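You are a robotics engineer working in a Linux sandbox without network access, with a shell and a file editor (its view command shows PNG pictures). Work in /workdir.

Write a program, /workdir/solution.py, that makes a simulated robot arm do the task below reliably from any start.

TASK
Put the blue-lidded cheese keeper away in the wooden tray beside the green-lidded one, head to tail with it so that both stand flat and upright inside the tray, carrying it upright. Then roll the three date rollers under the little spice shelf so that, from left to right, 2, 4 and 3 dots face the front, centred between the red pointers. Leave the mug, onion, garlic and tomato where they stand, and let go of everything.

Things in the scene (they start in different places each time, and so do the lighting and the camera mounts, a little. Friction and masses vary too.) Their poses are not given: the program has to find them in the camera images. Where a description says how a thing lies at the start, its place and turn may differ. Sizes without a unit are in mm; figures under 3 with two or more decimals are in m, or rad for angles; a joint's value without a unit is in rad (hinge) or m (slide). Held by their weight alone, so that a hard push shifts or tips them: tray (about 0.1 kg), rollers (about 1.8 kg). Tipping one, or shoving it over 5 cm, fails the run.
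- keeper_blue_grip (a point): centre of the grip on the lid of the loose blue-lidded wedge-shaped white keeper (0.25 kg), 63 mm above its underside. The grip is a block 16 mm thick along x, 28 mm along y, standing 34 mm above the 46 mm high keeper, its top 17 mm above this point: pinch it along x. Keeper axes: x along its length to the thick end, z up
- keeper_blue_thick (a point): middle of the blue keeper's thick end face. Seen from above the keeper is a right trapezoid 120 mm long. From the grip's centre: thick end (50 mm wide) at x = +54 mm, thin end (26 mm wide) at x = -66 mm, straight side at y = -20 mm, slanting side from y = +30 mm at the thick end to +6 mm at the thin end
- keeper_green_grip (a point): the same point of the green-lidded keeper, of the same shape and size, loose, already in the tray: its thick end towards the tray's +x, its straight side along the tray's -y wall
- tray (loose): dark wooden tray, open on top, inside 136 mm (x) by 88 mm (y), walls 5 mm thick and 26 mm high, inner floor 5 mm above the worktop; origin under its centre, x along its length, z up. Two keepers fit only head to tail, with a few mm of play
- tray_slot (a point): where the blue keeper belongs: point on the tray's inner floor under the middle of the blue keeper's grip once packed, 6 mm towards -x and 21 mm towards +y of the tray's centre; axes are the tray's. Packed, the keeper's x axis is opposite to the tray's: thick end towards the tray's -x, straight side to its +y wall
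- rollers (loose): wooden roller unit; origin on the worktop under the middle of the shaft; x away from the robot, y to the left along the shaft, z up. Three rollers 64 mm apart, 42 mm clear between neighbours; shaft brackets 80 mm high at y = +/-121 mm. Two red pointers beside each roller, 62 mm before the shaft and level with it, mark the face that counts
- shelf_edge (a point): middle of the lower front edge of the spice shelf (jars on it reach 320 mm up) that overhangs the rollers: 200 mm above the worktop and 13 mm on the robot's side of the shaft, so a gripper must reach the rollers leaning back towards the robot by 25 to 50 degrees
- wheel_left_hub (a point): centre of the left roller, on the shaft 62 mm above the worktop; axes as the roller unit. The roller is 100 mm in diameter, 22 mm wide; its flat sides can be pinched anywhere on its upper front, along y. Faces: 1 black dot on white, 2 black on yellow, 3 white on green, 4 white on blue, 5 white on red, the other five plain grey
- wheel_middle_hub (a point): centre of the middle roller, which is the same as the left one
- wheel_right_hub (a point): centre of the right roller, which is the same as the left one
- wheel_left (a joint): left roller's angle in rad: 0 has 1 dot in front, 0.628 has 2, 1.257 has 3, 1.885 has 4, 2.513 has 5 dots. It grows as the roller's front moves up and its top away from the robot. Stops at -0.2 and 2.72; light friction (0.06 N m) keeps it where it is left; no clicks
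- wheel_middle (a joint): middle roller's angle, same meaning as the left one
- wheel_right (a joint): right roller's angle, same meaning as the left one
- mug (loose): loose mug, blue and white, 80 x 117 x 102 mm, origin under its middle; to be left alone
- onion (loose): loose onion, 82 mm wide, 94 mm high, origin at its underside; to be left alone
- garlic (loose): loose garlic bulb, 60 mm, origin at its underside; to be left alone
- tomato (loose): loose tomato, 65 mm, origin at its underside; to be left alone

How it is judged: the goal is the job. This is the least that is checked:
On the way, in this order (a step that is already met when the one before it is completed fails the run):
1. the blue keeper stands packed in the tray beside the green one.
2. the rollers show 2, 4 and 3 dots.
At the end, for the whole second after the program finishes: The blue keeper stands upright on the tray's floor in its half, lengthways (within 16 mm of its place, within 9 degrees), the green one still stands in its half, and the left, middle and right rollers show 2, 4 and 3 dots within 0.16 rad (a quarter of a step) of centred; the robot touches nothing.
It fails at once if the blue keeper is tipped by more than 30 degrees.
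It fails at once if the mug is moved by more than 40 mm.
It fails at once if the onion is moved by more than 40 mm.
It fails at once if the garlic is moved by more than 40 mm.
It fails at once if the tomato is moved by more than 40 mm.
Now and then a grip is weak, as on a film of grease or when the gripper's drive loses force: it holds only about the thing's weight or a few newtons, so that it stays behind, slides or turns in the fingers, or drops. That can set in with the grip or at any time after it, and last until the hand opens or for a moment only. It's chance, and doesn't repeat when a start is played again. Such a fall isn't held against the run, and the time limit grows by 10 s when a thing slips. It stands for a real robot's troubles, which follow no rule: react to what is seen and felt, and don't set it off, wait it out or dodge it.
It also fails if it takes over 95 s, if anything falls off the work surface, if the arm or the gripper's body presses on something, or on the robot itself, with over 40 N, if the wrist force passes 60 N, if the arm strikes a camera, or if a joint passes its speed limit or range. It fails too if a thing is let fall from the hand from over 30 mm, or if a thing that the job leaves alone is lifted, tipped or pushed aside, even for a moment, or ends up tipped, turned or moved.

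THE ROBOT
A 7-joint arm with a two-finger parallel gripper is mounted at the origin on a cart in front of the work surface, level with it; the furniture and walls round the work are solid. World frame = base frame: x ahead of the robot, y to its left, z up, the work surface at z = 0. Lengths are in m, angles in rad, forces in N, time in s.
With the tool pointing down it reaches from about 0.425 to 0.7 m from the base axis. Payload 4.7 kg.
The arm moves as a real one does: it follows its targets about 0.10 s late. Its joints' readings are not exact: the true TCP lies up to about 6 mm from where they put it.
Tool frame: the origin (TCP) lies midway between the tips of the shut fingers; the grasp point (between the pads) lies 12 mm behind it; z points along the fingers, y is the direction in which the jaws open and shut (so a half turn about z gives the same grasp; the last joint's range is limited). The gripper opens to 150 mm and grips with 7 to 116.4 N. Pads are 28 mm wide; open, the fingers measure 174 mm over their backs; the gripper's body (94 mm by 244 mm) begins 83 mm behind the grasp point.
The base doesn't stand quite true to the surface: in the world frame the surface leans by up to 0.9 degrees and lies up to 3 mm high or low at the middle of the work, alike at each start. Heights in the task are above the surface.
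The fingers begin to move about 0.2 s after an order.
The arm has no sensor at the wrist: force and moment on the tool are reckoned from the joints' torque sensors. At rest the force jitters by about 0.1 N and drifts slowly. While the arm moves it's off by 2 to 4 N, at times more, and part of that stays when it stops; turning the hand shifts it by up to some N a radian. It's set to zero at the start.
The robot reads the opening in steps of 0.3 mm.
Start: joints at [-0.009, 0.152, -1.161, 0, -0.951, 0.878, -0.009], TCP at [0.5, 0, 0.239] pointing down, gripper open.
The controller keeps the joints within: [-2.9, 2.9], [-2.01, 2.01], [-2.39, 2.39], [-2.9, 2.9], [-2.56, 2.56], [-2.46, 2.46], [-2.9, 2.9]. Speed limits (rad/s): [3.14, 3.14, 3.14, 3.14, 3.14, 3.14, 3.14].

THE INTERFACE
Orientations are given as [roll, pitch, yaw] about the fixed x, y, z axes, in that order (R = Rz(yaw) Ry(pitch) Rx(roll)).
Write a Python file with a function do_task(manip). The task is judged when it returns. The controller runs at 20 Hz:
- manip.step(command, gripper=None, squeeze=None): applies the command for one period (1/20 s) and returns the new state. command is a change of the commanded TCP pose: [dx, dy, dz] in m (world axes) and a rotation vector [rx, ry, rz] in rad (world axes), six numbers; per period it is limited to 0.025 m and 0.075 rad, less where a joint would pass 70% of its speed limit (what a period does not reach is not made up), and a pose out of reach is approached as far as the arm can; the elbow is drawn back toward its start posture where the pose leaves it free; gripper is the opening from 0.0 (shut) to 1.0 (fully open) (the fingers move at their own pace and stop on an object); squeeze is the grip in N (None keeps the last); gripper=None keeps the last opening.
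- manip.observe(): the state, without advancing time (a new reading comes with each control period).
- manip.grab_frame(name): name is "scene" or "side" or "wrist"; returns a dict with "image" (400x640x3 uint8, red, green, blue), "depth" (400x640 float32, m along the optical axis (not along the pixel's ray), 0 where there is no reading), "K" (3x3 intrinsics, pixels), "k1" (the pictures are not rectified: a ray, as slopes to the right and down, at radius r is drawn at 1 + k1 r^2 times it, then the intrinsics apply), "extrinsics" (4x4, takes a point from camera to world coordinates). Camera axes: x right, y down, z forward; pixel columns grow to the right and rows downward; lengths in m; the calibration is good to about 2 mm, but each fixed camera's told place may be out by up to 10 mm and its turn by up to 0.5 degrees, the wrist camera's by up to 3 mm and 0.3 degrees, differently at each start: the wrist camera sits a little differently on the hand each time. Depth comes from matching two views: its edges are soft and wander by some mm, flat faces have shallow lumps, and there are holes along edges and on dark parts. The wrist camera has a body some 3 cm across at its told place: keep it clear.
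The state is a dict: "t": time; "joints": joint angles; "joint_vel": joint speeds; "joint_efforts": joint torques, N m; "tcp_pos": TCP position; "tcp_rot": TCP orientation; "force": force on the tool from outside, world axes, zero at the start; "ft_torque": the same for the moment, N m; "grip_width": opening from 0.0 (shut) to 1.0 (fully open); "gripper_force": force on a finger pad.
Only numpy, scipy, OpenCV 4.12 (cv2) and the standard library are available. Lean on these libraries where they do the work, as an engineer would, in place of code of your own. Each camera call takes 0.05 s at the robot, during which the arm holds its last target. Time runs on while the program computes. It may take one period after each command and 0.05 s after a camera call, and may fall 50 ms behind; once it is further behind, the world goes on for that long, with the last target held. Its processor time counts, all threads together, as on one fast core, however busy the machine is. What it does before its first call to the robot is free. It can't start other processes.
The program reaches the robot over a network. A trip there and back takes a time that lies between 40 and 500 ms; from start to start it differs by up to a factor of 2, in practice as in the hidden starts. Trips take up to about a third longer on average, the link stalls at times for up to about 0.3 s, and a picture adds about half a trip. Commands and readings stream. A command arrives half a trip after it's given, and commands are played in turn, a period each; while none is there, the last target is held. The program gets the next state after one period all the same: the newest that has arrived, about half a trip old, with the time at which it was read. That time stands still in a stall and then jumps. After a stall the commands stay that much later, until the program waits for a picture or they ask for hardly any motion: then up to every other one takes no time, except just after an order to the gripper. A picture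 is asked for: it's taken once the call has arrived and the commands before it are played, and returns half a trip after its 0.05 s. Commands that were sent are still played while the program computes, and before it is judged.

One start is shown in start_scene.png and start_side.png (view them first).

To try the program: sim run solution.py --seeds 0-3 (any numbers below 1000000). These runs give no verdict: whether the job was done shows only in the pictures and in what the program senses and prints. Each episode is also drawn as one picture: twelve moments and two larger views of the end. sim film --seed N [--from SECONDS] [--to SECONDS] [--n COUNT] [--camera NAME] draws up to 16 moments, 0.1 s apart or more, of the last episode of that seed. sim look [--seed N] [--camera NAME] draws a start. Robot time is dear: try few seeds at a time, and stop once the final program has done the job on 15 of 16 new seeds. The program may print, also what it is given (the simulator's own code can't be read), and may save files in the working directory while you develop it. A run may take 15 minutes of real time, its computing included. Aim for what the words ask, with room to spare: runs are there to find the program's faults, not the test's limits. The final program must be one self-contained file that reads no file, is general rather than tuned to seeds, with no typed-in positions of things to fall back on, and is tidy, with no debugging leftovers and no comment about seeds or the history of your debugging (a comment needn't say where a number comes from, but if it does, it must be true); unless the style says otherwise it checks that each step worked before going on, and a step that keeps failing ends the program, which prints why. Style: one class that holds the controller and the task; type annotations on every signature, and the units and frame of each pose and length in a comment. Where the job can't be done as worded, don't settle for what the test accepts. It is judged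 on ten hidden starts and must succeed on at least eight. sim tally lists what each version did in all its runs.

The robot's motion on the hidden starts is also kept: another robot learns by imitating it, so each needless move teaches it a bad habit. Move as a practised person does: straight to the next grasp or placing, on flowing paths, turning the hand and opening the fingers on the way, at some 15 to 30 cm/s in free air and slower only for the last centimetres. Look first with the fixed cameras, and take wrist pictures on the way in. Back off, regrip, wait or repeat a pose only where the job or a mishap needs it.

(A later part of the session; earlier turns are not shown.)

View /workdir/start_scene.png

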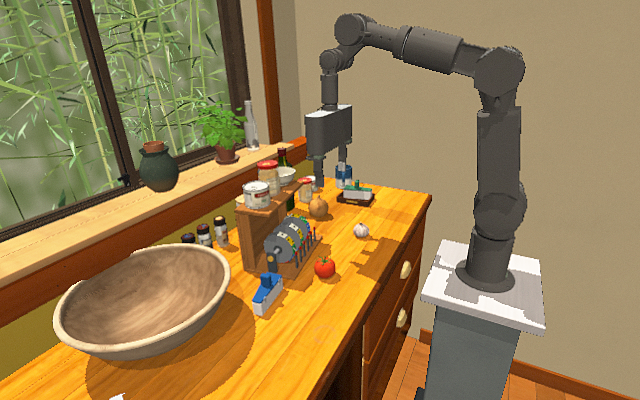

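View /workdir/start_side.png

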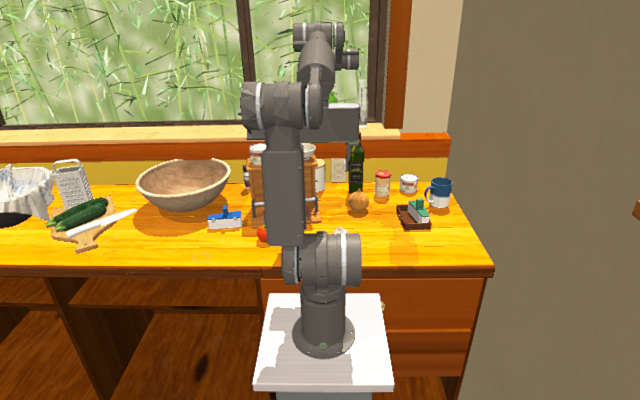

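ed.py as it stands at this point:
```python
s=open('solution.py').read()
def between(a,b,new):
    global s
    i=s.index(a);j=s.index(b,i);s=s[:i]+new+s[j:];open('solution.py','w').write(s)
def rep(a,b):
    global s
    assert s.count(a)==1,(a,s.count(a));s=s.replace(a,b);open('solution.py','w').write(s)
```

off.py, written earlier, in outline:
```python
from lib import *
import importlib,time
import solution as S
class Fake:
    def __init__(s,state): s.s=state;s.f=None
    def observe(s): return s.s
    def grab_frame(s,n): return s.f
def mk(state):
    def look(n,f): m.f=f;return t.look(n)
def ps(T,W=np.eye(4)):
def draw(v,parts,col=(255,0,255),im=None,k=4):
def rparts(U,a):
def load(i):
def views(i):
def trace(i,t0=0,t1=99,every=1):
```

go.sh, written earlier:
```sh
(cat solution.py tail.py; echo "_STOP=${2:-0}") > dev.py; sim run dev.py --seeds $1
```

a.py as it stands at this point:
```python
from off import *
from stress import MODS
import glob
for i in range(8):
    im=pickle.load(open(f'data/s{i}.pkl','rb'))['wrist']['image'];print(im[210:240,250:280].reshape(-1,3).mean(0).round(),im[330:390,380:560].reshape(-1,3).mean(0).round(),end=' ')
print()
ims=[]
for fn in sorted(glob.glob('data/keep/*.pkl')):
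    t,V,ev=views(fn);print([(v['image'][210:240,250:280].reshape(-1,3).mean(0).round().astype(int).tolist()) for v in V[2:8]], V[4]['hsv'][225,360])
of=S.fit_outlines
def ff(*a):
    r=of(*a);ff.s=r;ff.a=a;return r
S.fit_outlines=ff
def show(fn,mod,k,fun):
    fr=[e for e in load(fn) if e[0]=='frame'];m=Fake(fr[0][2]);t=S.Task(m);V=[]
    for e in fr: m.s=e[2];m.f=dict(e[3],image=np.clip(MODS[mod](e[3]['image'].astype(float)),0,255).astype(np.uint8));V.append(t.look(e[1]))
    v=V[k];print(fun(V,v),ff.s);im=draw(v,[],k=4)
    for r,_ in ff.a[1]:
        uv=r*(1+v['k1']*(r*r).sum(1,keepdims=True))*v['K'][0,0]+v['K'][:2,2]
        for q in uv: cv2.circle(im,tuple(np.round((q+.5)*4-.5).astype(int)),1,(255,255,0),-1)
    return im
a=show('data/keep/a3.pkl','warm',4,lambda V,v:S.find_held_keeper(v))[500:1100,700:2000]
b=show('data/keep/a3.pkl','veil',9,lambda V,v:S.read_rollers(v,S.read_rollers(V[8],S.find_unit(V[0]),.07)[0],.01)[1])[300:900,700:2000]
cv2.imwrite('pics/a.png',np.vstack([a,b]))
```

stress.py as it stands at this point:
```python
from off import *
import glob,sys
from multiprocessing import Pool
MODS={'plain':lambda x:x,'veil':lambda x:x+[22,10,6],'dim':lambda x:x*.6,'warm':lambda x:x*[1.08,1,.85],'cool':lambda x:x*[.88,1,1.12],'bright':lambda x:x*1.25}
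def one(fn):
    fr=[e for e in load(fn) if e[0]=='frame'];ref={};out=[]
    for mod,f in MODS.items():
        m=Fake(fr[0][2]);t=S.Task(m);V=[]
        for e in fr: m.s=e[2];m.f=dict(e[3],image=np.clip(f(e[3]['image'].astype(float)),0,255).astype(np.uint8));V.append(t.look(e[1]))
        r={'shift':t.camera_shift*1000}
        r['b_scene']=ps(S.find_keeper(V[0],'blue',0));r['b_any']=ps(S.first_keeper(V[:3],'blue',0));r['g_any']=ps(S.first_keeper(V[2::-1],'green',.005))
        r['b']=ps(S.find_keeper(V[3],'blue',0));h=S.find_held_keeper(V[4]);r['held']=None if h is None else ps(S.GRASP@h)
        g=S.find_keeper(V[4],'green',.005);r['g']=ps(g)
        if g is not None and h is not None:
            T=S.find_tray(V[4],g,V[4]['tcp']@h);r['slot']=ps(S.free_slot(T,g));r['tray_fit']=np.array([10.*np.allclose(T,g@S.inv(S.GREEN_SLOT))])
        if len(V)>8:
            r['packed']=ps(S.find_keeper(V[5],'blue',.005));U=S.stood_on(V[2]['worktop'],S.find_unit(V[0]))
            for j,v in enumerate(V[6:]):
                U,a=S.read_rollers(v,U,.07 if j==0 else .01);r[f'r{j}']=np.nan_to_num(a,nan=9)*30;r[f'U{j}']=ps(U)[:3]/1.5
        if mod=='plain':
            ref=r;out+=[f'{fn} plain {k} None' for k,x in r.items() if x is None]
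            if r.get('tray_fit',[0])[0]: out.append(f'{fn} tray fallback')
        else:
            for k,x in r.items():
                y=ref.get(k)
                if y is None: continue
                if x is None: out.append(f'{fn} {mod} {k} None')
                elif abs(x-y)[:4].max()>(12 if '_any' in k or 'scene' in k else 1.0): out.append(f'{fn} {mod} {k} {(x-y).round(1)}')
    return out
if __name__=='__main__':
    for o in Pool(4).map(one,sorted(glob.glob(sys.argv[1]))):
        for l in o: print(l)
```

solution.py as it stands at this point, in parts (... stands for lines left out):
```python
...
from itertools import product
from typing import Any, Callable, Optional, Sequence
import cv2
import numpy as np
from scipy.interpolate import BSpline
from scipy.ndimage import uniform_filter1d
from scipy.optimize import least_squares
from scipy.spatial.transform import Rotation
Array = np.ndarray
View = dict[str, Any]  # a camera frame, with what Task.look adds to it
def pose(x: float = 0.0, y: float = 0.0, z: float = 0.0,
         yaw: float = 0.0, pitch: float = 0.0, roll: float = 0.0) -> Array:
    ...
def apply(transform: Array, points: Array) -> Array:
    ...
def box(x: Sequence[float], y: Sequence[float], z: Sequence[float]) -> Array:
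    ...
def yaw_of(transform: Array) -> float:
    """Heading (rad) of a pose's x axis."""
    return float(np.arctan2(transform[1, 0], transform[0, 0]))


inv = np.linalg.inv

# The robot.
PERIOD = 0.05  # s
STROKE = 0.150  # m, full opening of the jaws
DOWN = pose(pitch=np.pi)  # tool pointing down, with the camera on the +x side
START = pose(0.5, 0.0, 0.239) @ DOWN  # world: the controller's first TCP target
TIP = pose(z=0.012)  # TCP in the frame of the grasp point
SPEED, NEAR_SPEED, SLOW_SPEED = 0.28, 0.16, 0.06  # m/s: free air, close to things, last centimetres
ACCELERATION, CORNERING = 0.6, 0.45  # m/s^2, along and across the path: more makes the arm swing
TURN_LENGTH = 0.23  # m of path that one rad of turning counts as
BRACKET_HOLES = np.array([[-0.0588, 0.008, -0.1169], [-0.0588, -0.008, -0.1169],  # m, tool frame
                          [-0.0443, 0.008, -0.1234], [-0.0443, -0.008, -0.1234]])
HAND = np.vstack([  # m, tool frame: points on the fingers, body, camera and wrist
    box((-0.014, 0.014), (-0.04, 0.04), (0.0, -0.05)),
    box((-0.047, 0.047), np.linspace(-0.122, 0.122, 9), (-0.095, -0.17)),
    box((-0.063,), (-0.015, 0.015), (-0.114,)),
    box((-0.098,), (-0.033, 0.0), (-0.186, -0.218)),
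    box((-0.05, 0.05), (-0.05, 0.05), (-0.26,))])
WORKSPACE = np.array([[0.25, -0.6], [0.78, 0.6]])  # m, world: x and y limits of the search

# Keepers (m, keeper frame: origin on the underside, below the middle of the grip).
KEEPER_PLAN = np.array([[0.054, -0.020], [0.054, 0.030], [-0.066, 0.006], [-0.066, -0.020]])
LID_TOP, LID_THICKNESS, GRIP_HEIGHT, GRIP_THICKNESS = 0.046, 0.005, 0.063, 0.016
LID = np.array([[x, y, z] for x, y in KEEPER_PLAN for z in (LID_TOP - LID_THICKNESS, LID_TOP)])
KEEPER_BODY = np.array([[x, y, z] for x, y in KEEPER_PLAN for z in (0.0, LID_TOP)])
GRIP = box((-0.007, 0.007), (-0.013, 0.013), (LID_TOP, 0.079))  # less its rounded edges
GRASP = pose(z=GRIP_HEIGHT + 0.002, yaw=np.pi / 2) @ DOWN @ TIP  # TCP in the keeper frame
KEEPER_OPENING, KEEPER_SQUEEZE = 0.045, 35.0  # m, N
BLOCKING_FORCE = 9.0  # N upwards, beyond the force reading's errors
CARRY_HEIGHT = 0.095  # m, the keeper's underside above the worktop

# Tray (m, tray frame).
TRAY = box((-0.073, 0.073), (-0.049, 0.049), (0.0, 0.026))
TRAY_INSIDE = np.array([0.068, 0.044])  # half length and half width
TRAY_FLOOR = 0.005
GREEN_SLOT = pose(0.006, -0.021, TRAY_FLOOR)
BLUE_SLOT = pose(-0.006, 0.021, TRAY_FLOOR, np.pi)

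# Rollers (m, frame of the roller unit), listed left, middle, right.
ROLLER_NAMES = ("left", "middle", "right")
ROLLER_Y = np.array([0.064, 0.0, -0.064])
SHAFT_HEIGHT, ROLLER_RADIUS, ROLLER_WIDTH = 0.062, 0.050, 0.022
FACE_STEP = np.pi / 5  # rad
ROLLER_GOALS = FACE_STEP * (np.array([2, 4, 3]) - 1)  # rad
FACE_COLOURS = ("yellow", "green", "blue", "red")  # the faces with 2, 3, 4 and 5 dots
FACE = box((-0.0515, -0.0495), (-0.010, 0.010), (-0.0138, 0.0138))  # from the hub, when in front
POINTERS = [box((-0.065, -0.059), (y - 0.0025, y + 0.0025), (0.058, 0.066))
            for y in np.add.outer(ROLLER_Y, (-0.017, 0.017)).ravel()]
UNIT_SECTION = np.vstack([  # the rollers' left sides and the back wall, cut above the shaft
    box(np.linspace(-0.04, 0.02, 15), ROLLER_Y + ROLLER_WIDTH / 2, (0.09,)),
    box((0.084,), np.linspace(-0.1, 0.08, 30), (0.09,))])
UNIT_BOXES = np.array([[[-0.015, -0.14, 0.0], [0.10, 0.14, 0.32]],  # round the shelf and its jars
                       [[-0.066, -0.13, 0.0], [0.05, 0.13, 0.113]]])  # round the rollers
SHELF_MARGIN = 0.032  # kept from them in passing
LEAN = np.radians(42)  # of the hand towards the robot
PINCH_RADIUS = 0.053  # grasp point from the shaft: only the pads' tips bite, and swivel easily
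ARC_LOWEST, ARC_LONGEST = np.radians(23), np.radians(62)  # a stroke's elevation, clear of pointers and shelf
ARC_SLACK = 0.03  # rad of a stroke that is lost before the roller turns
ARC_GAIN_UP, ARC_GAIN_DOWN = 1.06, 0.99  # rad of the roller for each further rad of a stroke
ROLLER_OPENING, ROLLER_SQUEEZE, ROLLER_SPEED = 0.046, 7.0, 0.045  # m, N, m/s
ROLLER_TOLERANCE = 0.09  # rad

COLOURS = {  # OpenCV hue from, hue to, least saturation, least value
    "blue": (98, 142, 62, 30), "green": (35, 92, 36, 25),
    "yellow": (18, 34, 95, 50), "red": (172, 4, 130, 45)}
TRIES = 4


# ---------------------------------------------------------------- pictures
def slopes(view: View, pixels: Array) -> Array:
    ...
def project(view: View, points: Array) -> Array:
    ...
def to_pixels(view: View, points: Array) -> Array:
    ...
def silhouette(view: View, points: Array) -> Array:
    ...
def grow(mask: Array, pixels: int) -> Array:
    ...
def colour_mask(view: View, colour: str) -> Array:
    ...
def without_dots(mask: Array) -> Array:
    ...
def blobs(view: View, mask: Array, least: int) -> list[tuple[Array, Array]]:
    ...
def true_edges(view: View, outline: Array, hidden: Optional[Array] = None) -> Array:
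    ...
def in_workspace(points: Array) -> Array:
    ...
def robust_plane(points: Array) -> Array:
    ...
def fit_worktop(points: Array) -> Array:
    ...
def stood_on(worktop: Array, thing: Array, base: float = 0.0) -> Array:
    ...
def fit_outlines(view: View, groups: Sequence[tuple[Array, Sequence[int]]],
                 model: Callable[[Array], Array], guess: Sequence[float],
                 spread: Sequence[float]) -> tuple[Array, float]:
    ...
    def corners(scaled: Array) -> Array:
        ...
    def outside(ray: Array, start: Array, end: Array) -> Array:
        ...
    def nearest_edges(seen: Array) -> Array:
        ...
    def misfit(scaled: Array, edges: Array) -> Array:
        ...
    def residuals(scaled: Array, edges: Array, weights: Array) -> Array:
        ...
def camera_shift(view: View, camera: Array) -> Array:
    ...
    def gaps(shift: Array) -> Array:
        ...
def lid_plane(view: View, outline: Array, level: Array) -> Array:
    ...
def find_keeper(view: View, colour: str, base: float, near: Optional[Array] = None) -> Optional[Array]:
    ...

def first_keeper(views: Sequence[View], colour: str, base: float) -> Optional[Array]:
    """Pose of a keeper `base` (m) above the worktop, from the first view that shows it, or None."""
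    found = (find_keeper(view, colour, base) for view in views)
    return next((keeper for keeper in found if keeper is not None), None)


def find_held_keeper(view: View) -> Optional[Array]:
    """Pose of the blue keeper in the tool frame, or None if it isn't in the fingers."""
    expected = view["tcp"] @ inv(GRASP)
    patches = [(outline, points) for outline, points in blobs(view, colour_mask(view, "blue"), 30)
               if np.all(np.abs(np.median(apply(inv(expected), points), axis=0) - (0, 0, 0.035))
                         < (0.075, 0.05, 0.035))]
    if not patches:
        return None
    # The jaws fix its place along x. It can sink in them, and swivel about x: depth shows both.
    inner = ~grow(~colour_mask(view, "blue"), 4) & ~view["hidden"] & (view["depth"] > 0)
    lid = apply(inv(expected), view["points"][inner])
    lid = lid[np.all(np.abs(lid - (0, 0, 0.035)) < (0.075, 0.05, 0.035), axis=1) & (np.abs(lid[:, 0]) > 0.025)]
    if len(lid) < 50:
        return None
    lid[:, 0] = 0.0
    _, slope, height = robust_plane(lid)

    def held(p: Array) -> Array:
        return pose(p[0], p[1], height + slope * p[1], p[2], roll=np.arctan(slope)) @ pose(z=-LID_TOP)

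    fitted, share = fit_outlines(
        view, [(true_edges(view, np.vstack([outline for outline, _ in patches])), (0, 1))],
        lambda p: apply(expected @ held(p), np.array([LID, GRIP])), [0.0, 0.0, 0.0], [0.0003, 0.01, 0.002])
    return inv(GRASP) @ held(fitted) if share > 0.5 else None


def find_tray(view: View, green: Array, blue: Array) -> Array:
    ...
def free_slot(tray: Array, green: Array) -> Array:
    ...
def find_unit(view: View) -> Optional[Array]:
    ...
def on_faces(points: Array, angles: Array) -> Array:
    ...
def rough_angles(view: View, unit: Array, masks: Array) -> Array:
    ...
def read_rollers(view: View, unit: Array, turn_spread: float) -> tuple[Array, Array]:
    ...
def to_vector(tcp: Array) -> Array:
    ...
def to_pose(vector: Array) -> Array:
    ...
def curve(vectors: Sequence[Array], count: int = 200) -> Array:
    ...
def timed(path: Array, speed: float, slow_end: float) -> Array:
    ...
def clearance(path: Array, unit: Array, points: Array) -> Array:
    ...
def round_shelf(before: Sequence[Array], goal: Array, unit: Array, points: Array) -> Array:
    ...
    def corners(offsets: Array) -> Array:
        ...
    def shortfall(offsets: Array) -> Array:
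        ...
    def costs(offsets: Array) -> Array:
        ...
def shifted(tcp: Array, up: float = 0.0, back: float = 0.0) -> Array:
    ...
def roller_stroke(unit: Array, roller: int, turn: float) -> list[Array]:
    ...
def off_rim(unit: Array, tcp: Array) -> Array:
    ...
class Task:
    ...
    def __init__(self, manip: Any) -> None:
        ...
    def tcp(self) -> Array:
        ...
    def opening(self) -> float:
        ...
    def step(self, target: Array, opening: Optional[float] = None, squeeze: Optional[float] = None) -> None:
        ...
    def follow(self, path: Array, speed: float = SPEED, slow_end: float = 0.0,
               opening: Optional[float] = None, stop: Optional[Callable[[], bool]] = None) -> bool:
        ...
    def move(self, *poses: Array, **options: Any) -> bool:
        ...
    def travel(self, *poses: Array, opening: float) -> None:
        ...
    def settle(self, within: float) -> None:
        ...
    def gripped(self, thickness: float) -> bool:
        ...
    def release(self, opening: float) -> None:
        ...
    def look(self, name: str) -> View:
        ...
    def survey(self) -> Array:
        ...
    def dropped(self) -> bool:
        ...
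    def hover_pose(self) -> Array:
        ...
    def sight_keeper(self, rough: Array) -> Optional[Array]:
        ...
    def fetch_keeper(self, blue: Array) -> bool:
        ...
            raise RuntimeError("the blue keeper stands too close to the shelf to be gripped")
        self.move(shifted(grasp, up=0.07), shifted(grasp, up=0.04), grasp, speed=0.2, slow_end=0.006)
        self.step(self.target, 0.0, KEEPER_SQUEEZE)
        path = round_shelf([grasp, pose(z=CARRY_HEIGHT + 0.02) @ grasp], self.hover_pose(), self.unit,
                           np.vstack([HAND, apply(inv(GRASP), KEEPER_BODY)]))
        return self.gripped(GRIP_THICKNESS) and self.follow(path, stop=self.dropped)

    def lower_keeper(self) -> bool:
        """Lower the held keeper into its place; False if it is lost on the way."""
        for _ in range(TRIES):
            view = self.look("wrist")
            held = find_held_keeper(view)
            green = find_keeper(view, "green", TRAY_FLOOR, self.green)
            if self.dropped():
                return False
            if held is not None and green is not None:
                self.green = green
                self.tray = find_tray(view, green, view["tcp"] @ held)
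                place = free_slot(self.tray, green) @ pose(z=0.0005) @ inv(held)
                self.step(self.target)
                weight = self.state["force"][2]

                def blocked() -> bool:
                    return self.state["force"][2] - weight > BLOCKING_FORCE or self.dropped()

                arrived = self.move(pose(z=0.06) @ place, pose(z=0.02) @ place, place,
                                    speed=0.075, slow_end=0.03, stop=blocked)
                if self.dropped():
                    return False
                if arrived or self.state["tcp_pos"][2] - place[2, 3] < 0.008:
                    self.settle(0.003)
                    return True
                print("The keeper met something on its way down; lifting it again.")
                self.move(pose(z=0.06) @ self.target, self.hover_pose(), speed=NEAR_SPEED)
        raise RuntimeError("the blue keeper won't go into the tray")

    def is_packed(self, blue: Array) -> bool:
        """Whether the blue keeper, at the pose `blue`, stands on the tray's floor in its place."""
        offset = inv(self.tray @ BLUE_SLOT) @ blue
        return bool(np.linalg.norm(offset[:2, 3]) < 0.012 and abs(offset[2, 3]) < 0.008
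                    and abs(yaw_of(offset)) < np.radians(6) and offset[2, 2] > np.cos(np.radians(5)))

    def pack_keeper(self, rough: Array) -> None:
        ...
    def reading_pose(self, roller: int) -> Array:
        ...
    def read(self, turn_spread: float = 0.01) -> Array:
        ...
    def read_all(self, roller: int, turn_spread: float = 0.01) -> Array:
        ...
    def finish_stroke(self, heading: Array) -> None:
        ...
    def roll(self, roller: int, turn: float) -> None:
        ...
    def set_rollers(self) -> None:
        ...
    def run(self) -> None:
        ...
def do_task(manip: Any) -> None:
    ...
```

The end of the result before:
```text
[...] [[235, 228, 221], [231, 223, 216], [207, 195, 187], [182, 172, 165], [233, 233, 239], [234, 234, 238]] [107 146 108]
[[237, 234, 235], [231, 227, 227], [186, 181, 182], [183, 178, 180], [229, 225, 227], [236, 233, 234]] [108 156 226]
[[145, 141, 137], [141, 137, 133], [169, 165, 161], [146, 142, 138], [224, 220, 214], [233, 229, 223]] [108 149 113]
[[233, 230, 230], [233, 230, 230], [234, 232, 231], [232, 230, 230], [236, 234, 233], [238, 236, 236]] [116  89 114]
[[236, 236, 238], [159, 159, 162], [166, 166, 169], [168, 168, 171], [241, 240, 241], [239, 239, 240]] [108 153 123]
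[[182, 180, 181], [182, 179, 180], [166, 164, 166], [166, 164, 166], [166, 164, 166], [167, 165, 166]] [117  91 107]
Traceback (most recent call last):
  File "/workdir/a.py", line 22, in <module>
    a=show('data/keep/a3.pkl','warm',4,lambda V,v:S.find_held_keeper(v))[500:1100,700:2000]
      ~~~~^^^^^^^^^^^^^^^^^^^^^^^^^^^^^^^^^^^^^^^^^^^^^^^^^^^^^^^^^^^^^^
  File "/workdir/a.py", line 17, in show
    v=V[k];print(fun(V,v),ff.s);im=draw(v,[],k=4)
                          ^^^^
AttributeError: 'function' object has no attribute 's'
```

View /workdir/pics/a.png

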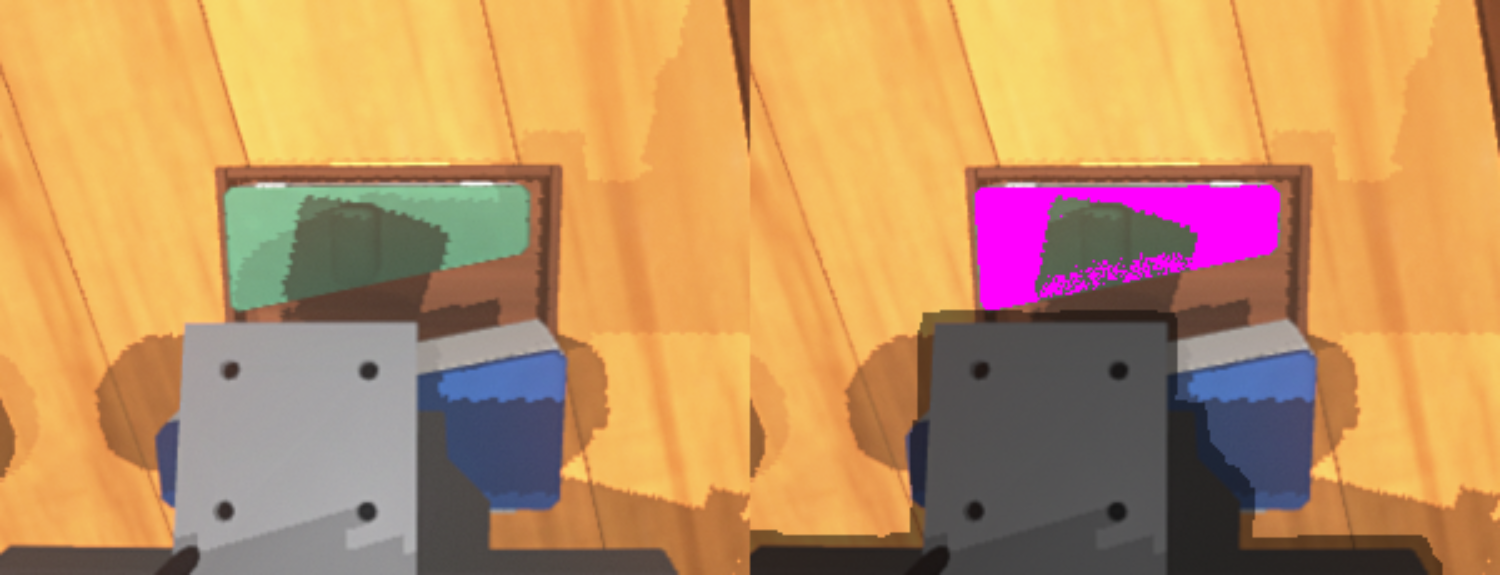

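```bash
cd /workdir; python3 - <<'E'
from ed import *
rep('"blue": (98, 142, 62, 30)','"blue": (98, 145, 50, 30)')
rep('"yellow": (18, 34, 95, 50)','"yellow": (16, 34, 90, 50)')
between('    def lower_keeper','    def is_packed','''    def lower_keeper(self) -> bool:
        """Lower the held keeper into its place; False if it is lost on the way."""
        for _ in range(TRIES):
            view = self.look("wrist")
            green = find_keeper(view, "green", TRAY_FLOOR, self.green)
            if self.dropped():
                return False
            if green is None:
                self.move(shifted(self.target, up=0.015, back=0.02), speed=NEAR_SPEED)
                continue
            held = find_held_keeper(view)
            self.green, self.tray = green, find_tray(view, green, view["tcp"] @ held)
            if self.set_down(free_slot(self.tray, green) @ pose(z=0.0005) @ inv(held)):
                return True
            if self.dropped():
                return False
            print("The keeper met something on its way down; lifting it again.")
            self.move(pose(z=0.06) @ self.target, self.hover_pose(), speed=NEAR_SPEED)
        raise RuntimeError("the blue keeper won't go into the tray")

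    def set_down(self, place: Array) -> bool:
        """Bring the TCP down to the pose `place`; False if the keeper is lost or stopped short."""
        force = self.state["force"][2]
        arrived = self.move(pose(z=0.06) @ place, pose(z=0.02) @ place, place, speed=0.075, slow_end=0.03,
                            stop=lambda: self.state["force"][2] - force > BLOCKING_FORCE or self.dropped())
        if arrived:
            self.settle(0.003)
        return not self.dropped() and self.state["tcp_pos"][2] - place[2, 3] < 0.008

''')
rep('''def find_held_keeper(view: View) -> Optional[Array]:
    """Pose of the blue keeper in the tool frame, or None if it isn't in the fingers."""''','''def find_held_keeper(view: View) -> Array:
    """Pose of the held blue keeper in the tool frame: as it was gripped, if its lid can't be made out."""''')
rep('''    if not patches:
        return None
''','')
rep('''    if len(lid) < 50:
        return None
''','''    if not patches or len(lid) < 50:
        return inv(GRASP)
''')
rep("if share > 0.5 else None","if share > 0.5 else inv(GRASP)")
E
sed -i "s/\[1.08,1,.85\]/[1.04,1,.94]/; s/\[.88,1,1.12\]/[.96,1,1.04]/; s/r\['held'\]=None if h is None else/r['held']=None if np.allclose(S.GRASP@h,np.eye(4)) else/" stress.py
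OMP_NUM_THREADS=1 python3 stress.py 'data/keep/*.pkl'; sh go.sh 13-20
```

```text
data/keep/a4.pkl veil r1 [-229.2    0.  -231.2]
data/keep/a4.pkl veil U1 [-0.9 -1.2 -0.1]
data/keep/a4.pkl dim r1 [-229.2    0.  -231.4]
data/keep/a4.pkl dim U1 [-0.9 -1.2  0.1]
data/keep/a4.pkl warm r1 [-229.2    0.  -231.3]
data/keep/a4.pkl warm U1 [-0.9 -1.2  0. ]
seed 13: ran (29.19 s, 0.71 s of it while the program computed)
  peaks (forces smoothed over 0.04 s; joint_speed as a share of its limit): {'wrist_N': 12.85, 'joint_speed': 0.27}
  printed:
    rec 0
    held [-0.2 -0.1  1.  -0.   0.  -0. ]
    t 11.8 packed [ 1.1  0.6  0.2 -0.1  0.   0. ] green [  8.4 -22.4   5.   -0.1   0.    0. ]
      t 14.2 read [ 0.704 -0.754  0.54 ] [ 5.5 -8.1 -0.2]
         finish 0.40 s short 1.7
      t 19.0 read [ 0.697    nan -0.063] [ 0.6 -0.9 -0.6]
         finish 0.05 s short 1.2
      t 23.3 read [   nan -0.006 -0.063] [ 0.3 -0.7 -0.3]
         finish 0.49 s short 1.5
      t 27.8 read [-0.089  0.015 -0.059] [-1.6  0.1  0.6]
seed 14: ran (27.61 s, 0.64 s of it while the program computed)
  peaks (forces smoothed over 0.04 s; joint_speed as a share of its limit): {'wrist_N': 11.47, 'joint_speed': 0.46}
  printed:
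    rec 2
    held [-0.3  1.3  2.  -0.   0.   0.2]
    t 11.6 packed [ 1.1 -0.1  0.1 -0.2 -0.  -0. ] green [  1.8 -22.4   5.   -0.2   0.    0. ]
      t 13.6 read [ 0.659 -0.626  0.484] [ -5.8 -10.6   0.2]
         finish 0.52 s short 2.1
      t 18.2 read [ 0.665    nan -0.053] [-0.7 -1.4 -0.1]
         finish 0.02 s short 1.9
      t 22.1 read [   nan  0.002 -0.053] [ 2.6 -3.7 -1.1]
         finish 0.40 s short 1.5
      t 26.2 read [-0.027  0.025 -0.053] [-1.3  0.6  0.8]
seed 15: ran (28.34 s, 0.64 s of it while the program computed)
  peaks (forces smoothed over 0.04 s; joint_speed as a share of its limit): {'wrist_N': 12.94, 'joint_speed': 0.37}
  printed:
    rec 1
    held [-0.7  2.7  1.3  0.   0.  -0. ]
    t 11.7 packed [ 1.  -0.1 -0.2 -0.1  0.   0. ] green [  5.6 -22.    5.    0.1   0.   -0. ]
      t 13.9 read [ 0.925 -0.825  0.585] [ 3.2 -0.7 -1.2]
         finish 0.30 s short 2.1
      t 18.6 read [ 0.927    nan -0.028] [ 0.7 -1.8 -0.3]
         finish 0.09 s short 0.8
      t 22.6 read [  nan 0.018 0.007] [-0.1 -0.6 -0.7]
         finish 0.16 s short 1.5
      t 26.9 read [-0.002  0.021 -0.02 ] [-1.4  0.9  0.7]
seed 16: ran (28.97 s, 0.54 s of it while the program computed)
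  peaks (forces smoothed over 0.04 s; joint_speed as a share of its limit): {'wrist_N': 13.38, 'joint_speed': 0.42}
  printed:
    rec 3
    held [-0.2  0.1  1.3 -0.   0.  -0.1]
    t 12.2 packed [1.1 0.3 0.1 0.1 0.  0. ] green [  2.3 -22.2   5.   -0.1   0.    0. ]
      t 14.3 read [ 0.97  -0.693  0.547] [ -4.1 -12.6   1.7]
         finish 0.85 s short 2.1
      t 19.5 read [0.967   nan 0.016] [-0.9 -3.5 -0.4]
         finish 0.09 s short 1.3
      t 23.2 read [  nan 0.041 0.046] [-0.3 -1.8 -0.2]
         finish 0.26 s short 2.4
      t 27.6 read [0.046 0.046 0.018] [-2.4  0.3  1.1]
seed 17: ran (32.13 s, 0.5 s of it while the program computed)
  peaks (forces smoothed over 0.04 s; joint_speed as a share of its limit): {'wrist_N': 10.0, 'joint_speed': 0.26}
  printed:
    rec 4
    The blue keeper is not in the hand; looking for it.
    held [-0.5  1.9  0.7 -0.   0.   0.1]
    t 15.3 packed [ 1.6  0.6 -0.1 -0.2 -0.   0. ] green [  4.9 -22.5   5.   -0.2   0.   -0. ]
      t 17.6 read [ 0.904 -0.836  0.753] [-13.2 -15.9   0. ]
         finish 0.50 s short 1.4
      t 22.6 read [ 0.899    nan -0.04 ] [ 0.1 -2.2 -0.5]
         finish 0.10 s short 1.7
      t 26.5 read [   nan -0.034 -0.042] [ 1.6 -1.3  0.2]
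         finish 0.14 s short 2.2
      t 30.8 read [-0.023 -0.013 -0.052] [-1.1  0.6  0.7]
seed 18: ran (30.92 s, 0.3 s of it while the program computed)
  peaks (forces smoothed over 0.04 s; joint_speed as a share of its limit): {'wrist_N': 9.29, 'joint_speed': 0.29}
  printed:
    rec 5
    held [-0.5 -0.1  1.4  0.   0.  -0.3]
    t 11.0 packed [ 1.3 -0.2  0.  -0.  -0.  -0. ] green [  6.7 -22.7   5.   -0.4   0.    0. ]
      t 13.2 read [ 0.657 -0.844  0.648] [-7.3 -0.  -0.7]
         finish 0.48 s short 0.2
      t 18.0 read [ 0.673    nan -0.109] [-0.3 -1.7 -0.6]
         finish 0.35 s short 2.0
      t 21.9 read [0.665   nan 0.042] [ 0.  -0.4 -0.2]
         finish 0.11 s short 1.2
      t 25.8 read [   nan -0.05   0.021] [ 3.8 -1.9 -0.3]
         finish 0.30 s short 2.0
      t 29.6 read [ 0.04  -0.013  0.042] [-2.1  1.1  1. ]
seed 19: ran (32.93 s, 0.13 s of it while the program computed)
  peaks (forces smoothed over 0.04 s; joint_speed as a share of its limit): {'wrist_N': 11.12, 'joint_speed': 0.32}
  printed:
    rec 6
    The blue keeper is not in the hand; looking for it.
    held [-1.2  0.2 -4.3 -0.   0.   0.3]
    t 17.0 packed [ 1.3  0.7 -0.  -0.4  0.   0. ] green [  4.4 -22.3   5.   -0.3   0.    0. ]
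      t 19.1 read [ 0.791 -0.794  0.694] [ 1.8 -9.6  0.1]
         finish 0.31 s short 2.2
      t 23.9 read [ 0.796    nan -0.051] [ 1.3 -0.2 -0.4]
         finish 0.16 s short 0.3
      t 27.8 read [   nan -0.001 -0.064] [ 0.6  1.4 -0.5]
         finish 0.14 s short 2.3
      t 31.6 read [ 0.037  0.029 -0.04 ] [-3.8  1.1  0.4]
seed 20: ran (26.92 s, 0.38 s of it while the program computed)
  peaks (forces smoothed over 0.04 s; joint_speed as a share of its limit): {'wrist_N': 13.43, 'joint_speed': 0.33}
  printed:
    rec 7
    held [-0.5  0.6  0.9  0.   0.  -0.2]
    t 11.1 packed [ 1.1 -0.2 -0.1 -0.2 -0.   0. ] green [  6.4 -22.6   5.    0.1   0.   -0. ]
      t 13.0 read [ 0.893 -0.617  0.471] [-4.2  2.7 -0.3]
         finish 0.64 s short 2.5
      t 17.7 read [ 0.878    nan -0.032] [ 0.8 -2.4 -0.7]
         finish 0.11 s short 0.9
      t 21.4 read [   nan  0.01  -0.021] [-0.1 -0.1  0.2]
         finish 0.25 s short 1.4
      t 25.6 read [ 0.003  0.024 -0.018] [-0.7  0.7  0.1]
seed 13 drawn, picture: /workdir/pics/film_39_13.png
seed 14 drawn, picture: /workdir/pics/film_39_14.png
seed 15 drawn, picture: /workdir/pics/film_39_15.png
seed 16 drawn, picture: /workdir/pics/film_39_16.png
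seed 17 drawn, picture: /workdir/pics/film_39_17.png
seed 18 drawn, picture: /workdir/pics/film_39_18.png
seed 19 drawn, picture: /workdir/pics/film_39_19.png
seed 20 drawn, picture: /workdir/pics/film_39_20.png
8 run
```

```bash
cd /workdir; for i in 0 1 2 3 4 5 6 7; do mv data/r$i.pkl data/keep/b$i.pkl; done; python3 -c "
from off import *
trace('data/keep/b4.pkl',4.6,8.6,3);print();trace('data/keep/b6.pkl',4.3,14.5,4);print();trace('data/keep/b5.pkl',15.5,16.9,1);print();trace('data/keep/b0.pkl',25.3,26.7,1)"; sim film --seed 19 --from 4.5 --to 12 --n 12
```

```text
 4.64 [440.6 324.5  66.2] [ 0.1  0.7 -7.9] [ 0.  -0.1  0.7] F [0.8 0.3 1.2] w 16.0 g 7.5 
 4.79 [440.6 323.3  86.1] [  0.    1.3 -27.7] [-0.   0.   0.6] F [ 2.5  0.8 -0.2] w 16.0 g 7.1 
 4.95 [440.6 317.3 117.8] [ -2.8   4.3 -43.6] [-0.3  0.5  1.3] F [ 0.5  0.7 -2.1] w 16.0 g 7.1 
 5.10 [440.5 309.1 137.2] [  0.1   9.8 -29. ] [-0.   0.   1.7] F [0.3 2.7 1. ] w 2.0 g 0.0 0.3
 5.24 [440.5 309.1 137.2] [ 1.1  0.7 -1.1] [ 0.1 -0.1  0.2] F [ 0.  -0.6  4. ] w 0.6 g 0.0 
 5.39 [440.5 309.1 137.2] [ 1.4 -5.7 -0.1] [-0.2  0.3 -0.6] F [-0.4  0.6 -0.5] w 5.3 g 0.0 
frame scene 5.6083 [ 1.2 -3.6  0.4]
frame side 5.7417 [ 0.6 -1.6  0.4]
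 5.78 [440.4 309.2 137.4] [ 0.5 -1.1 -0.1] [-0.  -0.  -0.1] F [0.5 0.2 0.4] w 45.0 g 0.0 0.3
 5.83 [439.9 309.7 138.2] [ 0.4 -1.1 -1. ] [-0.1  0.  -0.1] F [-0.   0.1 -0.1] w 45.0 g 0.0 
 5.92 [434.9 314.6 147. ] [ 5.  -4.9 -9.5] [-0.1 -0.  -0.4] F [0.6 0.6 1. ] w 45.0 g 0.0 
 6.12 [424.1 324.8 165.4] [ 13.1 -11.9 -24.9] [-0.1 -0.1 -1.2] F [0.2 1.1 1.7] w 45.0 g 0.0 
 6.28 [414.7 333.9 181.7] [ 18.6 -18.4 -33.9] [-0.3 -0.  -1.8] F [ 0.2  1.1 -0.6] w 45.0 g 0.0 
 6.43 [411.2 337.3 187.7] [ 13.6 -12.3 -19.3] [-0.1 -0.2 -1.3] F [0.6 1.6 1.2] w 45.0 g 0.0 
frame wrist 6.7917 [-1.4  1.6 -0.7]
 6.85 [411.1 337.3 187.7] [-1.7  1.7 -0.4] [0.  0.  0.2] F [ 0.4  1.  -0. ] w 45.0 g 0.0 
 7.00 [414.  335.6 181.7] [-4.6  3.5  5.7] [0.  0.  0.3] F [ 0.6  0.8 -0.2] w 45.0 g 0.0 
 7.14 [422.4 330.6 164. ] [-9.6  6.  22.8] [ 0.2 -0.1  0.3] F [-0.1  0.8  2.2] w 45.0 g 0.0 
 7.30 [433.3 324.1 138.2] [-10.5   7.5  28. ] [ 0.3 -0.1  0.2] F [0.7 1.8 1.9] w 45.0 g 0.0 
 7.44 [439.6 320.4 117.5] [-7.3  4.7 21.8] [0.2 0.1 0.1] F [1.5 0.3 0.4] w 45.0 g 0.0 
 7.59 [440.  320.2  99.9] [-0.1 -1.3 17.5] [ 0.   0.1 -0.3] F [0.8 0.4 1.4] w 45.0 g 0.0 
 7.75 [440.  320.3  76.3] [ 4.1 -4.6 21.9] [ 0.  -0.1 -0.6] F [ 1.2 -1.7  4.3] w 45.0 g 0.0 
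 7.89 [439.9 320.3  62.6] [ 1.3 -2.8 13.4] [-0.1  0.1 -0.3] F [-0.1  1.7  2. ] w 45.0 g 0.0 
 8.03 [439.9 320.3  58.6] [-0.2 -0.6  4.1] [-0.1  0.1 -0. ] F [0.6 0.  1.8] w 45.0 g 0.0 
 8.15 [439.9 320.3  58.6] [-1.   1.1  0.2] [-0.   0.   0.2] F [ 0.6 -0.3  2.9] w 45.0 g 0.0 0.0
 8.19 [439.9 320.3  58.6] [-1.2  1.7 -0.1] [-0.  -0.   0.2] F [ 0.9 -0.3  3.1] w 45.0 g 0.0 
 8.34 [439.9 320.3  58.6] [-2.2  3.5 -0.2] [ 0.  -0.   0.4] F [0.3 0.7 2.5] w 45.0 g 0.0 
 8.47 [439.9 320.3  58.6] [-1.7  2.7 -0.2] [ 0.  -0.   0.4] F [0.6 0.1 2.7] w 28.1 g 0.0 

 4.33 [356.6 393.8  58.4] [ 0.4 -0.5  0.6] [-0.   0.  -0.1] F [-0.9  2.   0. ] w 45.0 g 0.0 0.0
 4.49 [356.6 393.8  58.4] [ 0.8 -0.1 -0.1] [ 0.  -0.  -0.1] F [-0.9  2.   0.4] w 45.0 g 0.0 
 4.68 [356.6 393.8  58.4] [ 0.7 -0.3 -0.3] [ 0.  -0.  -0.1] F [-0.7  2.1  0.2] w 23.0 g 0.0 
 4.88 [356.6 393.8  60.2] [ 0.6 -0.2 -2.1] [ 0. -0.  0.] F [-0.9  1.5 -0.1] w 15.7 g 35.0 
 5.09 [356.7 393.   77.7] [  0.2   0.7 -19.6] [ 0.  -0.   0.2] F [-0.4  1.7  0.1] w 16.0 g 10.1 
 5.28 [357.5 385.5 116.9] [ -4.4   4.5 -45.8] [-0.5  0.5  1.4] F [-0.2  2.8 -4.5] w 16.0 g 10.1 
 5.44 [358.5 376.8 135.5] [ -3.   12.6 -27.8] [0.  0.  2.1] F [-1.  3. -1.] w 2.0 g 0.0 0.3
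 5.49 [358.5 376.8 135.5] [ -1.   10.1 -16.5] [ 0.2 -0.2  1.5] F [ 0.5  2.2 -1.8] w 0.6 g 0.0 
 5.68 [358.5 376.8 135.5] [ 1.1 -3.  -0.3] [-0.1  0.2 -0.3] F [-0.4  1.3 -3.2] w 0.6 g 0.0 
frame scene 5.95 [ 1.  -2.2  0.2]
frame side 6.075 [-0.3 -1.5  0.3]
 6.12 [358.3 376.8 135.7] [-0.3 -1.1 -0.2] [-0.1  0.1 -0. ] F [-0.5 -0.  -2.1] w 45.0 g 0.0 0.3
 6.17 [357.8 376.8 136.5] [ 0.2 -0.8 -1. ] [-0.1  0.  -0. ] F [-0.7 -0.4 -2.2] w 45.0 g 0.0 
 6.38 [347.9 377.  151.6] [  7.8  -0.9 -14.5] [-0.2  0.  -0.8] F [ 0.8  0.4 -2.5] w 45.0 g 0.0 
 6.57 [330.6 377.5 178. ] [ 14.8  -2.2 -19.6] [-0.1 -0.2 -1.4] F [-0.7  1.3 -1.6] w 45.0 g 0.0 
 6.77 [323.9 377.6 188.2] [ 1.9  2.4 -7.1] [-0.  -0.1  0. ] F [ 0.5  1.9 -1.6] w 45.0 g 0.0 
frame wrist 6.9667 [-1.5  1.4 -0.6]
 7.12 [325.4 378.4 185.3] [-3.3  0.4  2.4] [-0.   0.   0.3] F [-0.1  2.7 -1.8] w 45.0 g 0.0 
 7.32 [336.  383.4 164.5] [-10.   -3.8  20.6] [ 0.1 -0.1  0.3] F [-1.5  0.5  0.2] w 45.0 g 0.0 
 7.51 [351.2 390.4 130.8] [-10.4  -3.3  28.5] [ 0.3 -0.2  0.2] F [-1.8  0.4 -0.2] w 45.0 g 0.0 
 7.71 [355.6 392.6 107.4] [-2.6 -0.5 16.6] [0.1 0.1 0. ] F [ 0.1  1.1 -1.4] w 45.0 g 0.0 
 7.90 [355.7 392.8  77.1] [ 1.   1.2 24.4] [ 0.3 -0.1 -0.1] F [-0.5  0.9  0.3] w 45.0 g 0.0 
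 8.12 [355.7 392.9  60.4] [-0.5 -0.3  9.3] [ 0.   0.1 -0.1] F [-1.5  1.9 -2.1] w 45.0 g 0.0 
 8.32 [355.7 392.9  58.4] [ 0.3 -0.4  0.3] [ 0.   0.  -0.1] F [-1.6  1.5 -1.7] w 45.0 g 0.0 0.0
 8.51 [355.7 392.9  58.4] [ 0.8 -0.1 -0.1] [ 0.1 -0.  -0.1] F [-1.4  1.4 -1.6] w 45.0 g 0.0 
 8.72 [355.7 392.9  58.4] [ 0.7 -0.3 -0.3] [ 0.  -0.  -0.1] F [-1.1  1.1 -1.2] w 15.7 g 35.0 
 8.91 [355.7 392.9  62.5] [ 0.4  0.1 -4.4] [ 0. -0.  0.] F [-0.8  1.4 -1.4] w 15.7 g 35.0 
 9.12 [355.9 391.4  85.8] [ -0.5   1.2 -27.5] [-0.1  0.1  0.3] F [ 0.1  3.5 -7.1] w 15.7 g 35.0 
 9.31 [357.1 380.6 126.8] [ -5.4   8.  -41.4] [-0.5  0.5  1.9] F [-1.7  1.  -6.4] w 15.7 g 35.0 
 9.52 [359.7 358.  155.3] [ -2.2  21.8 -23.3] [ 0.2 -0.2  3.5] F [-0.8  3.2 -4.3] w 15.7 g 35.0 
 9.72 [363.5 323.5 169. ] [ -3.1  30.4 -10.3] [ 0.1 -0.1  5.1] F [-0.1  3.7 -5.4] w 15.7 g 35.0 
 9.92 [369.2 272.8 169.1] [-2.2 44.4  4.6] [ 0.3 -0.4  7.4] F [ 0.9  1.6 -4.5] w 15.7 g 35.0 
10.12 [375.7 217.2 167.1] [-4.2 46.5  6. ] [ 0.1 -0.2  8. ] F [ 1.1  3.1 -4.4] w 15.7 g 35.0 
10.31 [382.4 161.7 165.1] [-4.7 48.7  6.3] [ 0.1 -0.2  8.4] F [-1.3  1.  -5. ] w 15.7 g 35.0 
10.52 [389.3 106.1 163.1] [-4.6 46.3  6.3] [ 0.  -0.2  8. ] F [ 0.8  3.6 -4. ] w 15.7 g 35.0 
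10.72 [396.9  50.7 161.1] [-5.1 46.1  6.3] [ 0.  -0.2  8. ] F [ 0.4  3.  -4.6] w 15.7 g 35.0 
10.91 [405.3  -4.6 159.1] [-6.5 48.1  6.5] [-0.  -0.3  8.5] F [ 0.6  1.8 -4.5] w 15.7 g 35.0 
11.12 [414.5 -59.8 157.1] [-12.6  45.8   3.7] [-0.   0.3  8.1] F [-0.5  0.6 -5.1] w 15.7 g 35.0 
11.32 [ 424.8 -114.8  155.1] [-13.9  46.2   3.5] [-0.   0.3  8.2] F [ 3.   1.9 -3.9] w 16.0 g 26.9 
11.51 [ 436.1 -169.7  153.1] [-15.5  48.8   3.6] [0.  0.4 8.6] F [ 0.7  1.3 -4.4] w 15.7 g 35.0 
11.72 [ 447.9 -224.4  151.1] [-15.5  46.7   3.7] [0.  0.4 8.2] F [ 0.2  1.  -4.4] w 15.7 g 35.0 
11.90 [ 459.7 -277.2  149.1] [-16.6  49.6   3.9] [0.  0.4 8.7] F [ 1.2  1.1 -4.3] w 15.7 g 35.0 
12.11 [ 467.7 -312.2  147.8] [-13.5  30.4   2.7] [-0.5 -0.2  6.1] F [ 5.3 -3.1 -4. ] w 15.7 g 35.0 
12.30 [ 470.3 -323.8  147.4] [-9.  28.6  2. ] [0.1 0.5 4.4] F [ 2.7  1.9 -4.7] w 15.7 g 35.0 
frame wrist 12.675 [-0.7  1.1 -0.1]
12.78 [ 470.5 -323.6  148.1] [ 1.9  3.1 -0.9] [0.1 0.  0.3] F [ 1.7  1.2 -4.6] w 15.7 g 35.0 
12.97 [ 470.3 -311.1  157.6] [  0.2 -11.6 -10.4] [ 0.1  0.  -0.2] F [ 0.9 -0.2 -5.4] w 15.7 g 35.0 
13.18 [ 470.2 -304.7  162.5] [ 0.6 -7.9 -2.4] [-0.1 -0.2 -0.4] F [ 4.7  3.4 -2.5] w 15.7 g 35.0 
frame wrist 13.3583 [2.5 4.7 1.8]
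13.49 [ 470.3 -306.8  159.7] [-0.9  3.3  3.6] [0.2 0.2 0.1] F [ 1.4  0.2 -4.1] w 15.7 g 35.0 
13.71 [ 471.  -314.9  147.9] [-0.9  9.1 13.4] [-0.1 -0.1  0.1] F [-0.6  0.4 -2.8] w 15.7 g 35.0 
13.91 [ 471.5 -322.7  135.1] [ 0.4 10.7 12.8] [-0.  -0.   0.3] F [-0.1 -0.5 -2.6] w 15.7 g 35.0 
14.11 [ 472.  -329.4  121.7] [-0.6  6.7 12.1] [-0.1 -0.   0. ] F [ 0.8  0.4 -3.8] w 15.7 g 35.0 
14.31 [ 472.4 -333.9  107.5] [-0.7  3.8 12.6] [-0.1  0.  -0. ] F [ 2.   0.4 -2.7] w 15.7 g 35.0 

15.50 [507.5 -15.2  91.2] [ 9.4 -2.2  9.5] [-0.1 -0.2 -0. ] F [ 3.5 -1.7 -5.1] w 21.9 g 7.0 
15.55 [505.9 -14.9  89.6] [10.7 -2.4 10.9] [-0.  -0.4 -0.1] F [ 3.4 -1.5 -2.1] w 21.9 g 7.0 
15.60 [504.4 -14.6  88. ] [11.9 -2.7 12.4] [ 0.  -0.7 -0.1] F [ 4.  -1.1  0.8] w 21.9 g 7.0 
15.65 [502.9 -14.3  86.3] [12.7 -2.8 13.6] [ 0.1 -0.8 -0.1] F [ 3.1 -1.1  5. ] w 21.9 g 7.0 
15.70 [501.6 -14.1  84.6] [12.8 -2.8 14.2] [ 0.1 -0.9 -0.1] F [ 1.4 -0.7  8.8] w 21.9 g 7.0 
15.75 [500.2 -13.8  82.8] [12.2 -2.7 14.2] [ 0.1 -0.9 -0.1] F [ 0.6 -0.9  8.8] w 21.9 g 7.0 
15.79 [499.  -13.6  80.9] [11.8 -2.6 14.4] [ 0.  -0.8 -0.1] F [ 0.3 -0.6  8.5] w 21.9 g 7.0 
15.84 [497.8 -13.3  79. ] [11.2 -2.5 14.3] [ 0.  -0.8 -0.1] F [ 0.2 -1.   8.5] w 21.9 g 7.0 
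15.90 [496.8 -13.1  77. ] [10.4 -2.4 14. ] [ 0.  -0.7 -0.1] F [-0.4 -0.7  8.2] w 21.9 g 7.0 
15.95 [495.9 -13.   75.3] [ 9.7 -2.2 13.7] [ 0.  -0.7 -0.1] F [ 0.1 -0.5  8. ] w 21.9 g 7.0 
16.00 [495.3 -12.8  74. ] [ 8.8 -2.1 12.9] [ 0.  -0.7 -0.1] F [ 0.  -0.5  7.9] w 21.9 g 7.0 
16.05 [495.  -12.8  73.4] [ 7.7 -1.9 11.4] [ 0.  -0.7 -0.1] F [ 0.9 -0.1  6.9] w 21.9 g 7.0 
16.07 [495.  -12.8  73.2] [ 7.2 -1.8 10.7] [ 0.  -0.7 -0.1] F [ 1.5 -0.5  6.5] w 21.9 g 7.0 
16.07 [495.  -12.8  73.2] [ 7.2 -1.8 10.7] [ 0.  -0.7 -0.1] F [ 1.5 -0.5  6.5] w 21.9 g 7.0 
16.07 [495.  -12.8  73.2] [ 7.2 -1.8 10.7] [ 0.  -0.7 -0.1] F [ 1.5 -0.5  6.5] w 21.9 g 7.0 
16.25 [495.  -12.8  73.2] [ 4.5 -1.2  6.4] [ 0.1 -0.7 -0.1] F [ 3.8 -0.6  5.1] w 21.9 g 7.0 
16.30 [495.  -12.8  73.2] [ 3.8 -1.1  5.3] [ 0.1 -0.6 -0.1] F [ 4.6 -1.   4.4] w 21.9 g 7.0 
16.35 [494.6 -12.7  72.3] [ 3.7 -1.1  5.3] [ 0.1 -0.6 -0.1] F [ 4.6 -0.9  4. ] w 21.9 g 7.0 
16.40 [494.2 -12.6  71.4] [ 3.6 -1.1  5.4] [ 0.1 -0.5 -0.1] F [ 4.2 -1.   3.6] w 21.9 g 7.0 
16.44 [493.8 -12.5  70.4] [ 3.5 -1.   5.5] [ 0.1 -0.4 -0.1] F [ 4.2 -1.2  3.9] w 21.9 g 7.0 
16.50 [493.4 -12.5  69.5] [ 3.1 -1.   4.8] [ 0.1 -0.3 -0.1] F [ 5.5 -1.3  3. ] w 21.9 g 7.0 
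16.55 [495.  -12.8  73.2] [ 0.8 -0.5 -0.2] [ 0.1 -0.3 -0.1] F [ 6.3 -1.5  2.1] w 21.9 g 7.0 
16.60 [495.  -12.8  73.2] [ 0.1 -0.4 -1.5] [ 0.  -0.2 -0.1] F [ 7.2 -2.3  2. ] w 21.9 g 7.0 0.3066666666666667
16.65 [495.  -12.8  73.2] [-0.7 -0.2 -2.6] [ 0.  -0.1 -0. ] F [ 7.4 -1.   1.8] w 21.9 g 7.0 
16.70 [495.  -12.8  73.2] [-1.4 -0.1 -3.4] [-0.  0.  0.] F [ 7.9 -0.6  1.9] w 21.9 g 7.0 
16.75 [495.  -12.8  73.2] [-2.2  0.  -4.2] [-0.   0.1 -0. ] F [ 7.1 -1.2  1.7] w 21.9 g 7.0 
16.80 [495.  -12.8  73.2] [-2.7  0.1 -4.6] [ 0.   0.2 -0.1] F [ 7.6 -1.3  1.3] w 21.9 g 7.0 
16.85 [495.  -12.8  73.2] [-3.5  0.  -5.3] [-0.   0.4 -0.1] F [ 4.  -1.7  0.4] w 24.5 g 0.0 
16.90 [495.  -12.8  73.2] [-4.5 -0.2 -6.4] [-0.1  0.5 -0.1] F [ 3.1 -1.9 -1.5] w 32.3 g 0.0 

25.32 [620.2 147.1  86.1] [13.4 -2.9 14.7] [ 0.1 -0.4 -0.2] F [-3.6  1.3  7.1] w 21.9 g 7.0 
25.38 [619.  147.4  84.2] [12.8 -2.7 14.8] [ 0.  -0.4 -0.2] F [-4.1  1.3  6.2] w 21.9 g 7.0 
25.40 [617.9 147.7  82.2] [13.  -2.8 15.8] [ 0.  -0.4 -0.2] F [-3.7  1.1  6.3] w 21.9 g 7.0 
25.48 [617.  147.9  80.4] [11.6 -2.4 14.9] [ 0.  -0.3 -0.1] F [-2.7  1.4  5.8] w 21.9 g 7.0 
25.52 [616.3 148.1  78.9] [11.  -2.3 14.8] [ 0.  -0.3 -0.1] F [-3.4  0.9  5.6] w 21.9 g 7.0 
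25.57 [616.  148.2  78.1] [10.  -2.  13.7] [ 0.  -0.3 -0.1] F [-2.2  1.1  5.1] w 21.9 g 7.0 
25.62 [615.8 148.3  77.8] [ 8.6 -1.6 11.8] [ 0.1 -0.3 -0.1] F [-1.2  1.4  4.1] w 21.9 g 7.0 
25.68 [615.8 148.3  77.8] [ 7.5 -1.3 10.1] [ 0.1 -0.3 -0.1] F [-0.3  1.1  3.9] w 21.9 g 7.0 
25.73 [615.8 148.3  77.8] [ 6.5 -1.   8.6] [ 0.1 -0.4 -0.1] F [0.8 1.4 3.2] w 21.9 g 7.0 
25.77 [615.8 148.3  77.8] [ 5.8 -0.8  7.5] [ 0.1 -0.4 -0.1] F [0.9 1.2 2.7] w 21.9 g 7.0 
25.82 [615.8 148.3  77.8] [ 5.1 -0.6  6.3] [ 0.1 -0.4 -0.1] F [2.  1.  2.7] w 22.2 g 7.0 
25.86 [615.5 148.4  76.8] [ 4.8 -0.6  6.1] [ 0.1 -0.4 -0.1] F [3.3 2.  2.3] w 22.2 g 7.0 
25.92 [615.1 148.5  75.9] [ 4.3 -0.4  5.6] [ 0.2 -0.4 -0.1] F [3.2 2.7 1.1] w 21.9 g 7.0 
25.97 [614.7 148.6  75. ] [ 4.3 -0.4  5.8] [ 0.2 -0.3 -0. ] F [2.9 2.8 1.8] w 21.9 g 7.0 
26.02 [614.3 148.7  74.1] [ 4.4 -0.4  6.2] [ 0.2 -0.3 -0. ] F [2.3 3.1 2.2] w 21.9 g 7.0 
26.07 [613.9 148.8  73.2] [ 4.4 -0.4  6.3] [ 0.3 -0.3 -0. ] F [2.7 2.7 2.2] w 21.9 g 7.0 
26.12 [615.8 148.3  77.8] [2.1 0.2 0.8] [ 0.3 -0.4  0. ] F [2.4 2.7 1.5] w 22.2 g 7.0 
26.18 [615.8 148.3  77.8] [ 1.5  0.4 -0.4] [ 0.3 -0.3  0. ] F [3.3 3.4 1.7] w 22.2 g 7.0 0.3066666666666667
26.23 [615.8 148.3  77.8] [ 0.7  0.6 -1.7] [ 0.3 -0.3  0. ] F [5.  3.7 0.7] w 21.9 g 7.0 
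26.27 [615.8 148.3  77.8] [ 0.   0.6 -2.5] [ 0.2 -0.2  0.1] F [ 3.9  3.2 -1.5] w 21.9 g 7.0 
26.32 [615.8 148.3  77.8] [ 0.   0.6 -2.4] [ 0.  -0.2  0.3] F [ 4.   3.5 -1.5] w 21.9 g 7.0 
26.38 [615.8 148.3  77.8] [-0.2  0.5 -2.5] [-0.  -0.1  0.3] F [3.5 3.4 0.1] w 21.9 g 7.0 
26.42 [615.8 148.3  77.8] [-0.4  0.5 -2.6] [-0.  -0.1  0.3] F [4.3 3.9 0.5] w 21.9 g 7.0 
26.48 [615.8 148.3  77.8] [-1.9 -0.4 -3.7] [-0.2  0.2  0.2] F [ 1.7  4.8 -1.2] w 24.5 g 0.0 
26.52 [615.8 148.3  77.8] [-4.9 -3.2 -5.4] [-0.6  0.5 -0.2] F [-2.2 -0.9 -2.3] w 32.3 g 0.0 
26.57 [615.7 148.3  77.9] [-4.6 -2.6 -5.6] [-0.6  0.5 -0.1] F [-0.8  2.3 -3. ] w 39.9 g 0.0 
26.62 [615.  148.5  78.7] [-3.6 -2.2 -5.4] [-0.5  0.5 -0.1] F [-1.9  0.7 -1.2] w 44.1 g 0.0 
26.68 [613.5 148.9  80.3] [-1.9 -2.1 -7.1] [-0.5  0.4 -0. ] F [-0.9  2.2 -3.3] w 45.3 g 0.0 
picture: /workdir/pics/part_2_19.png
```

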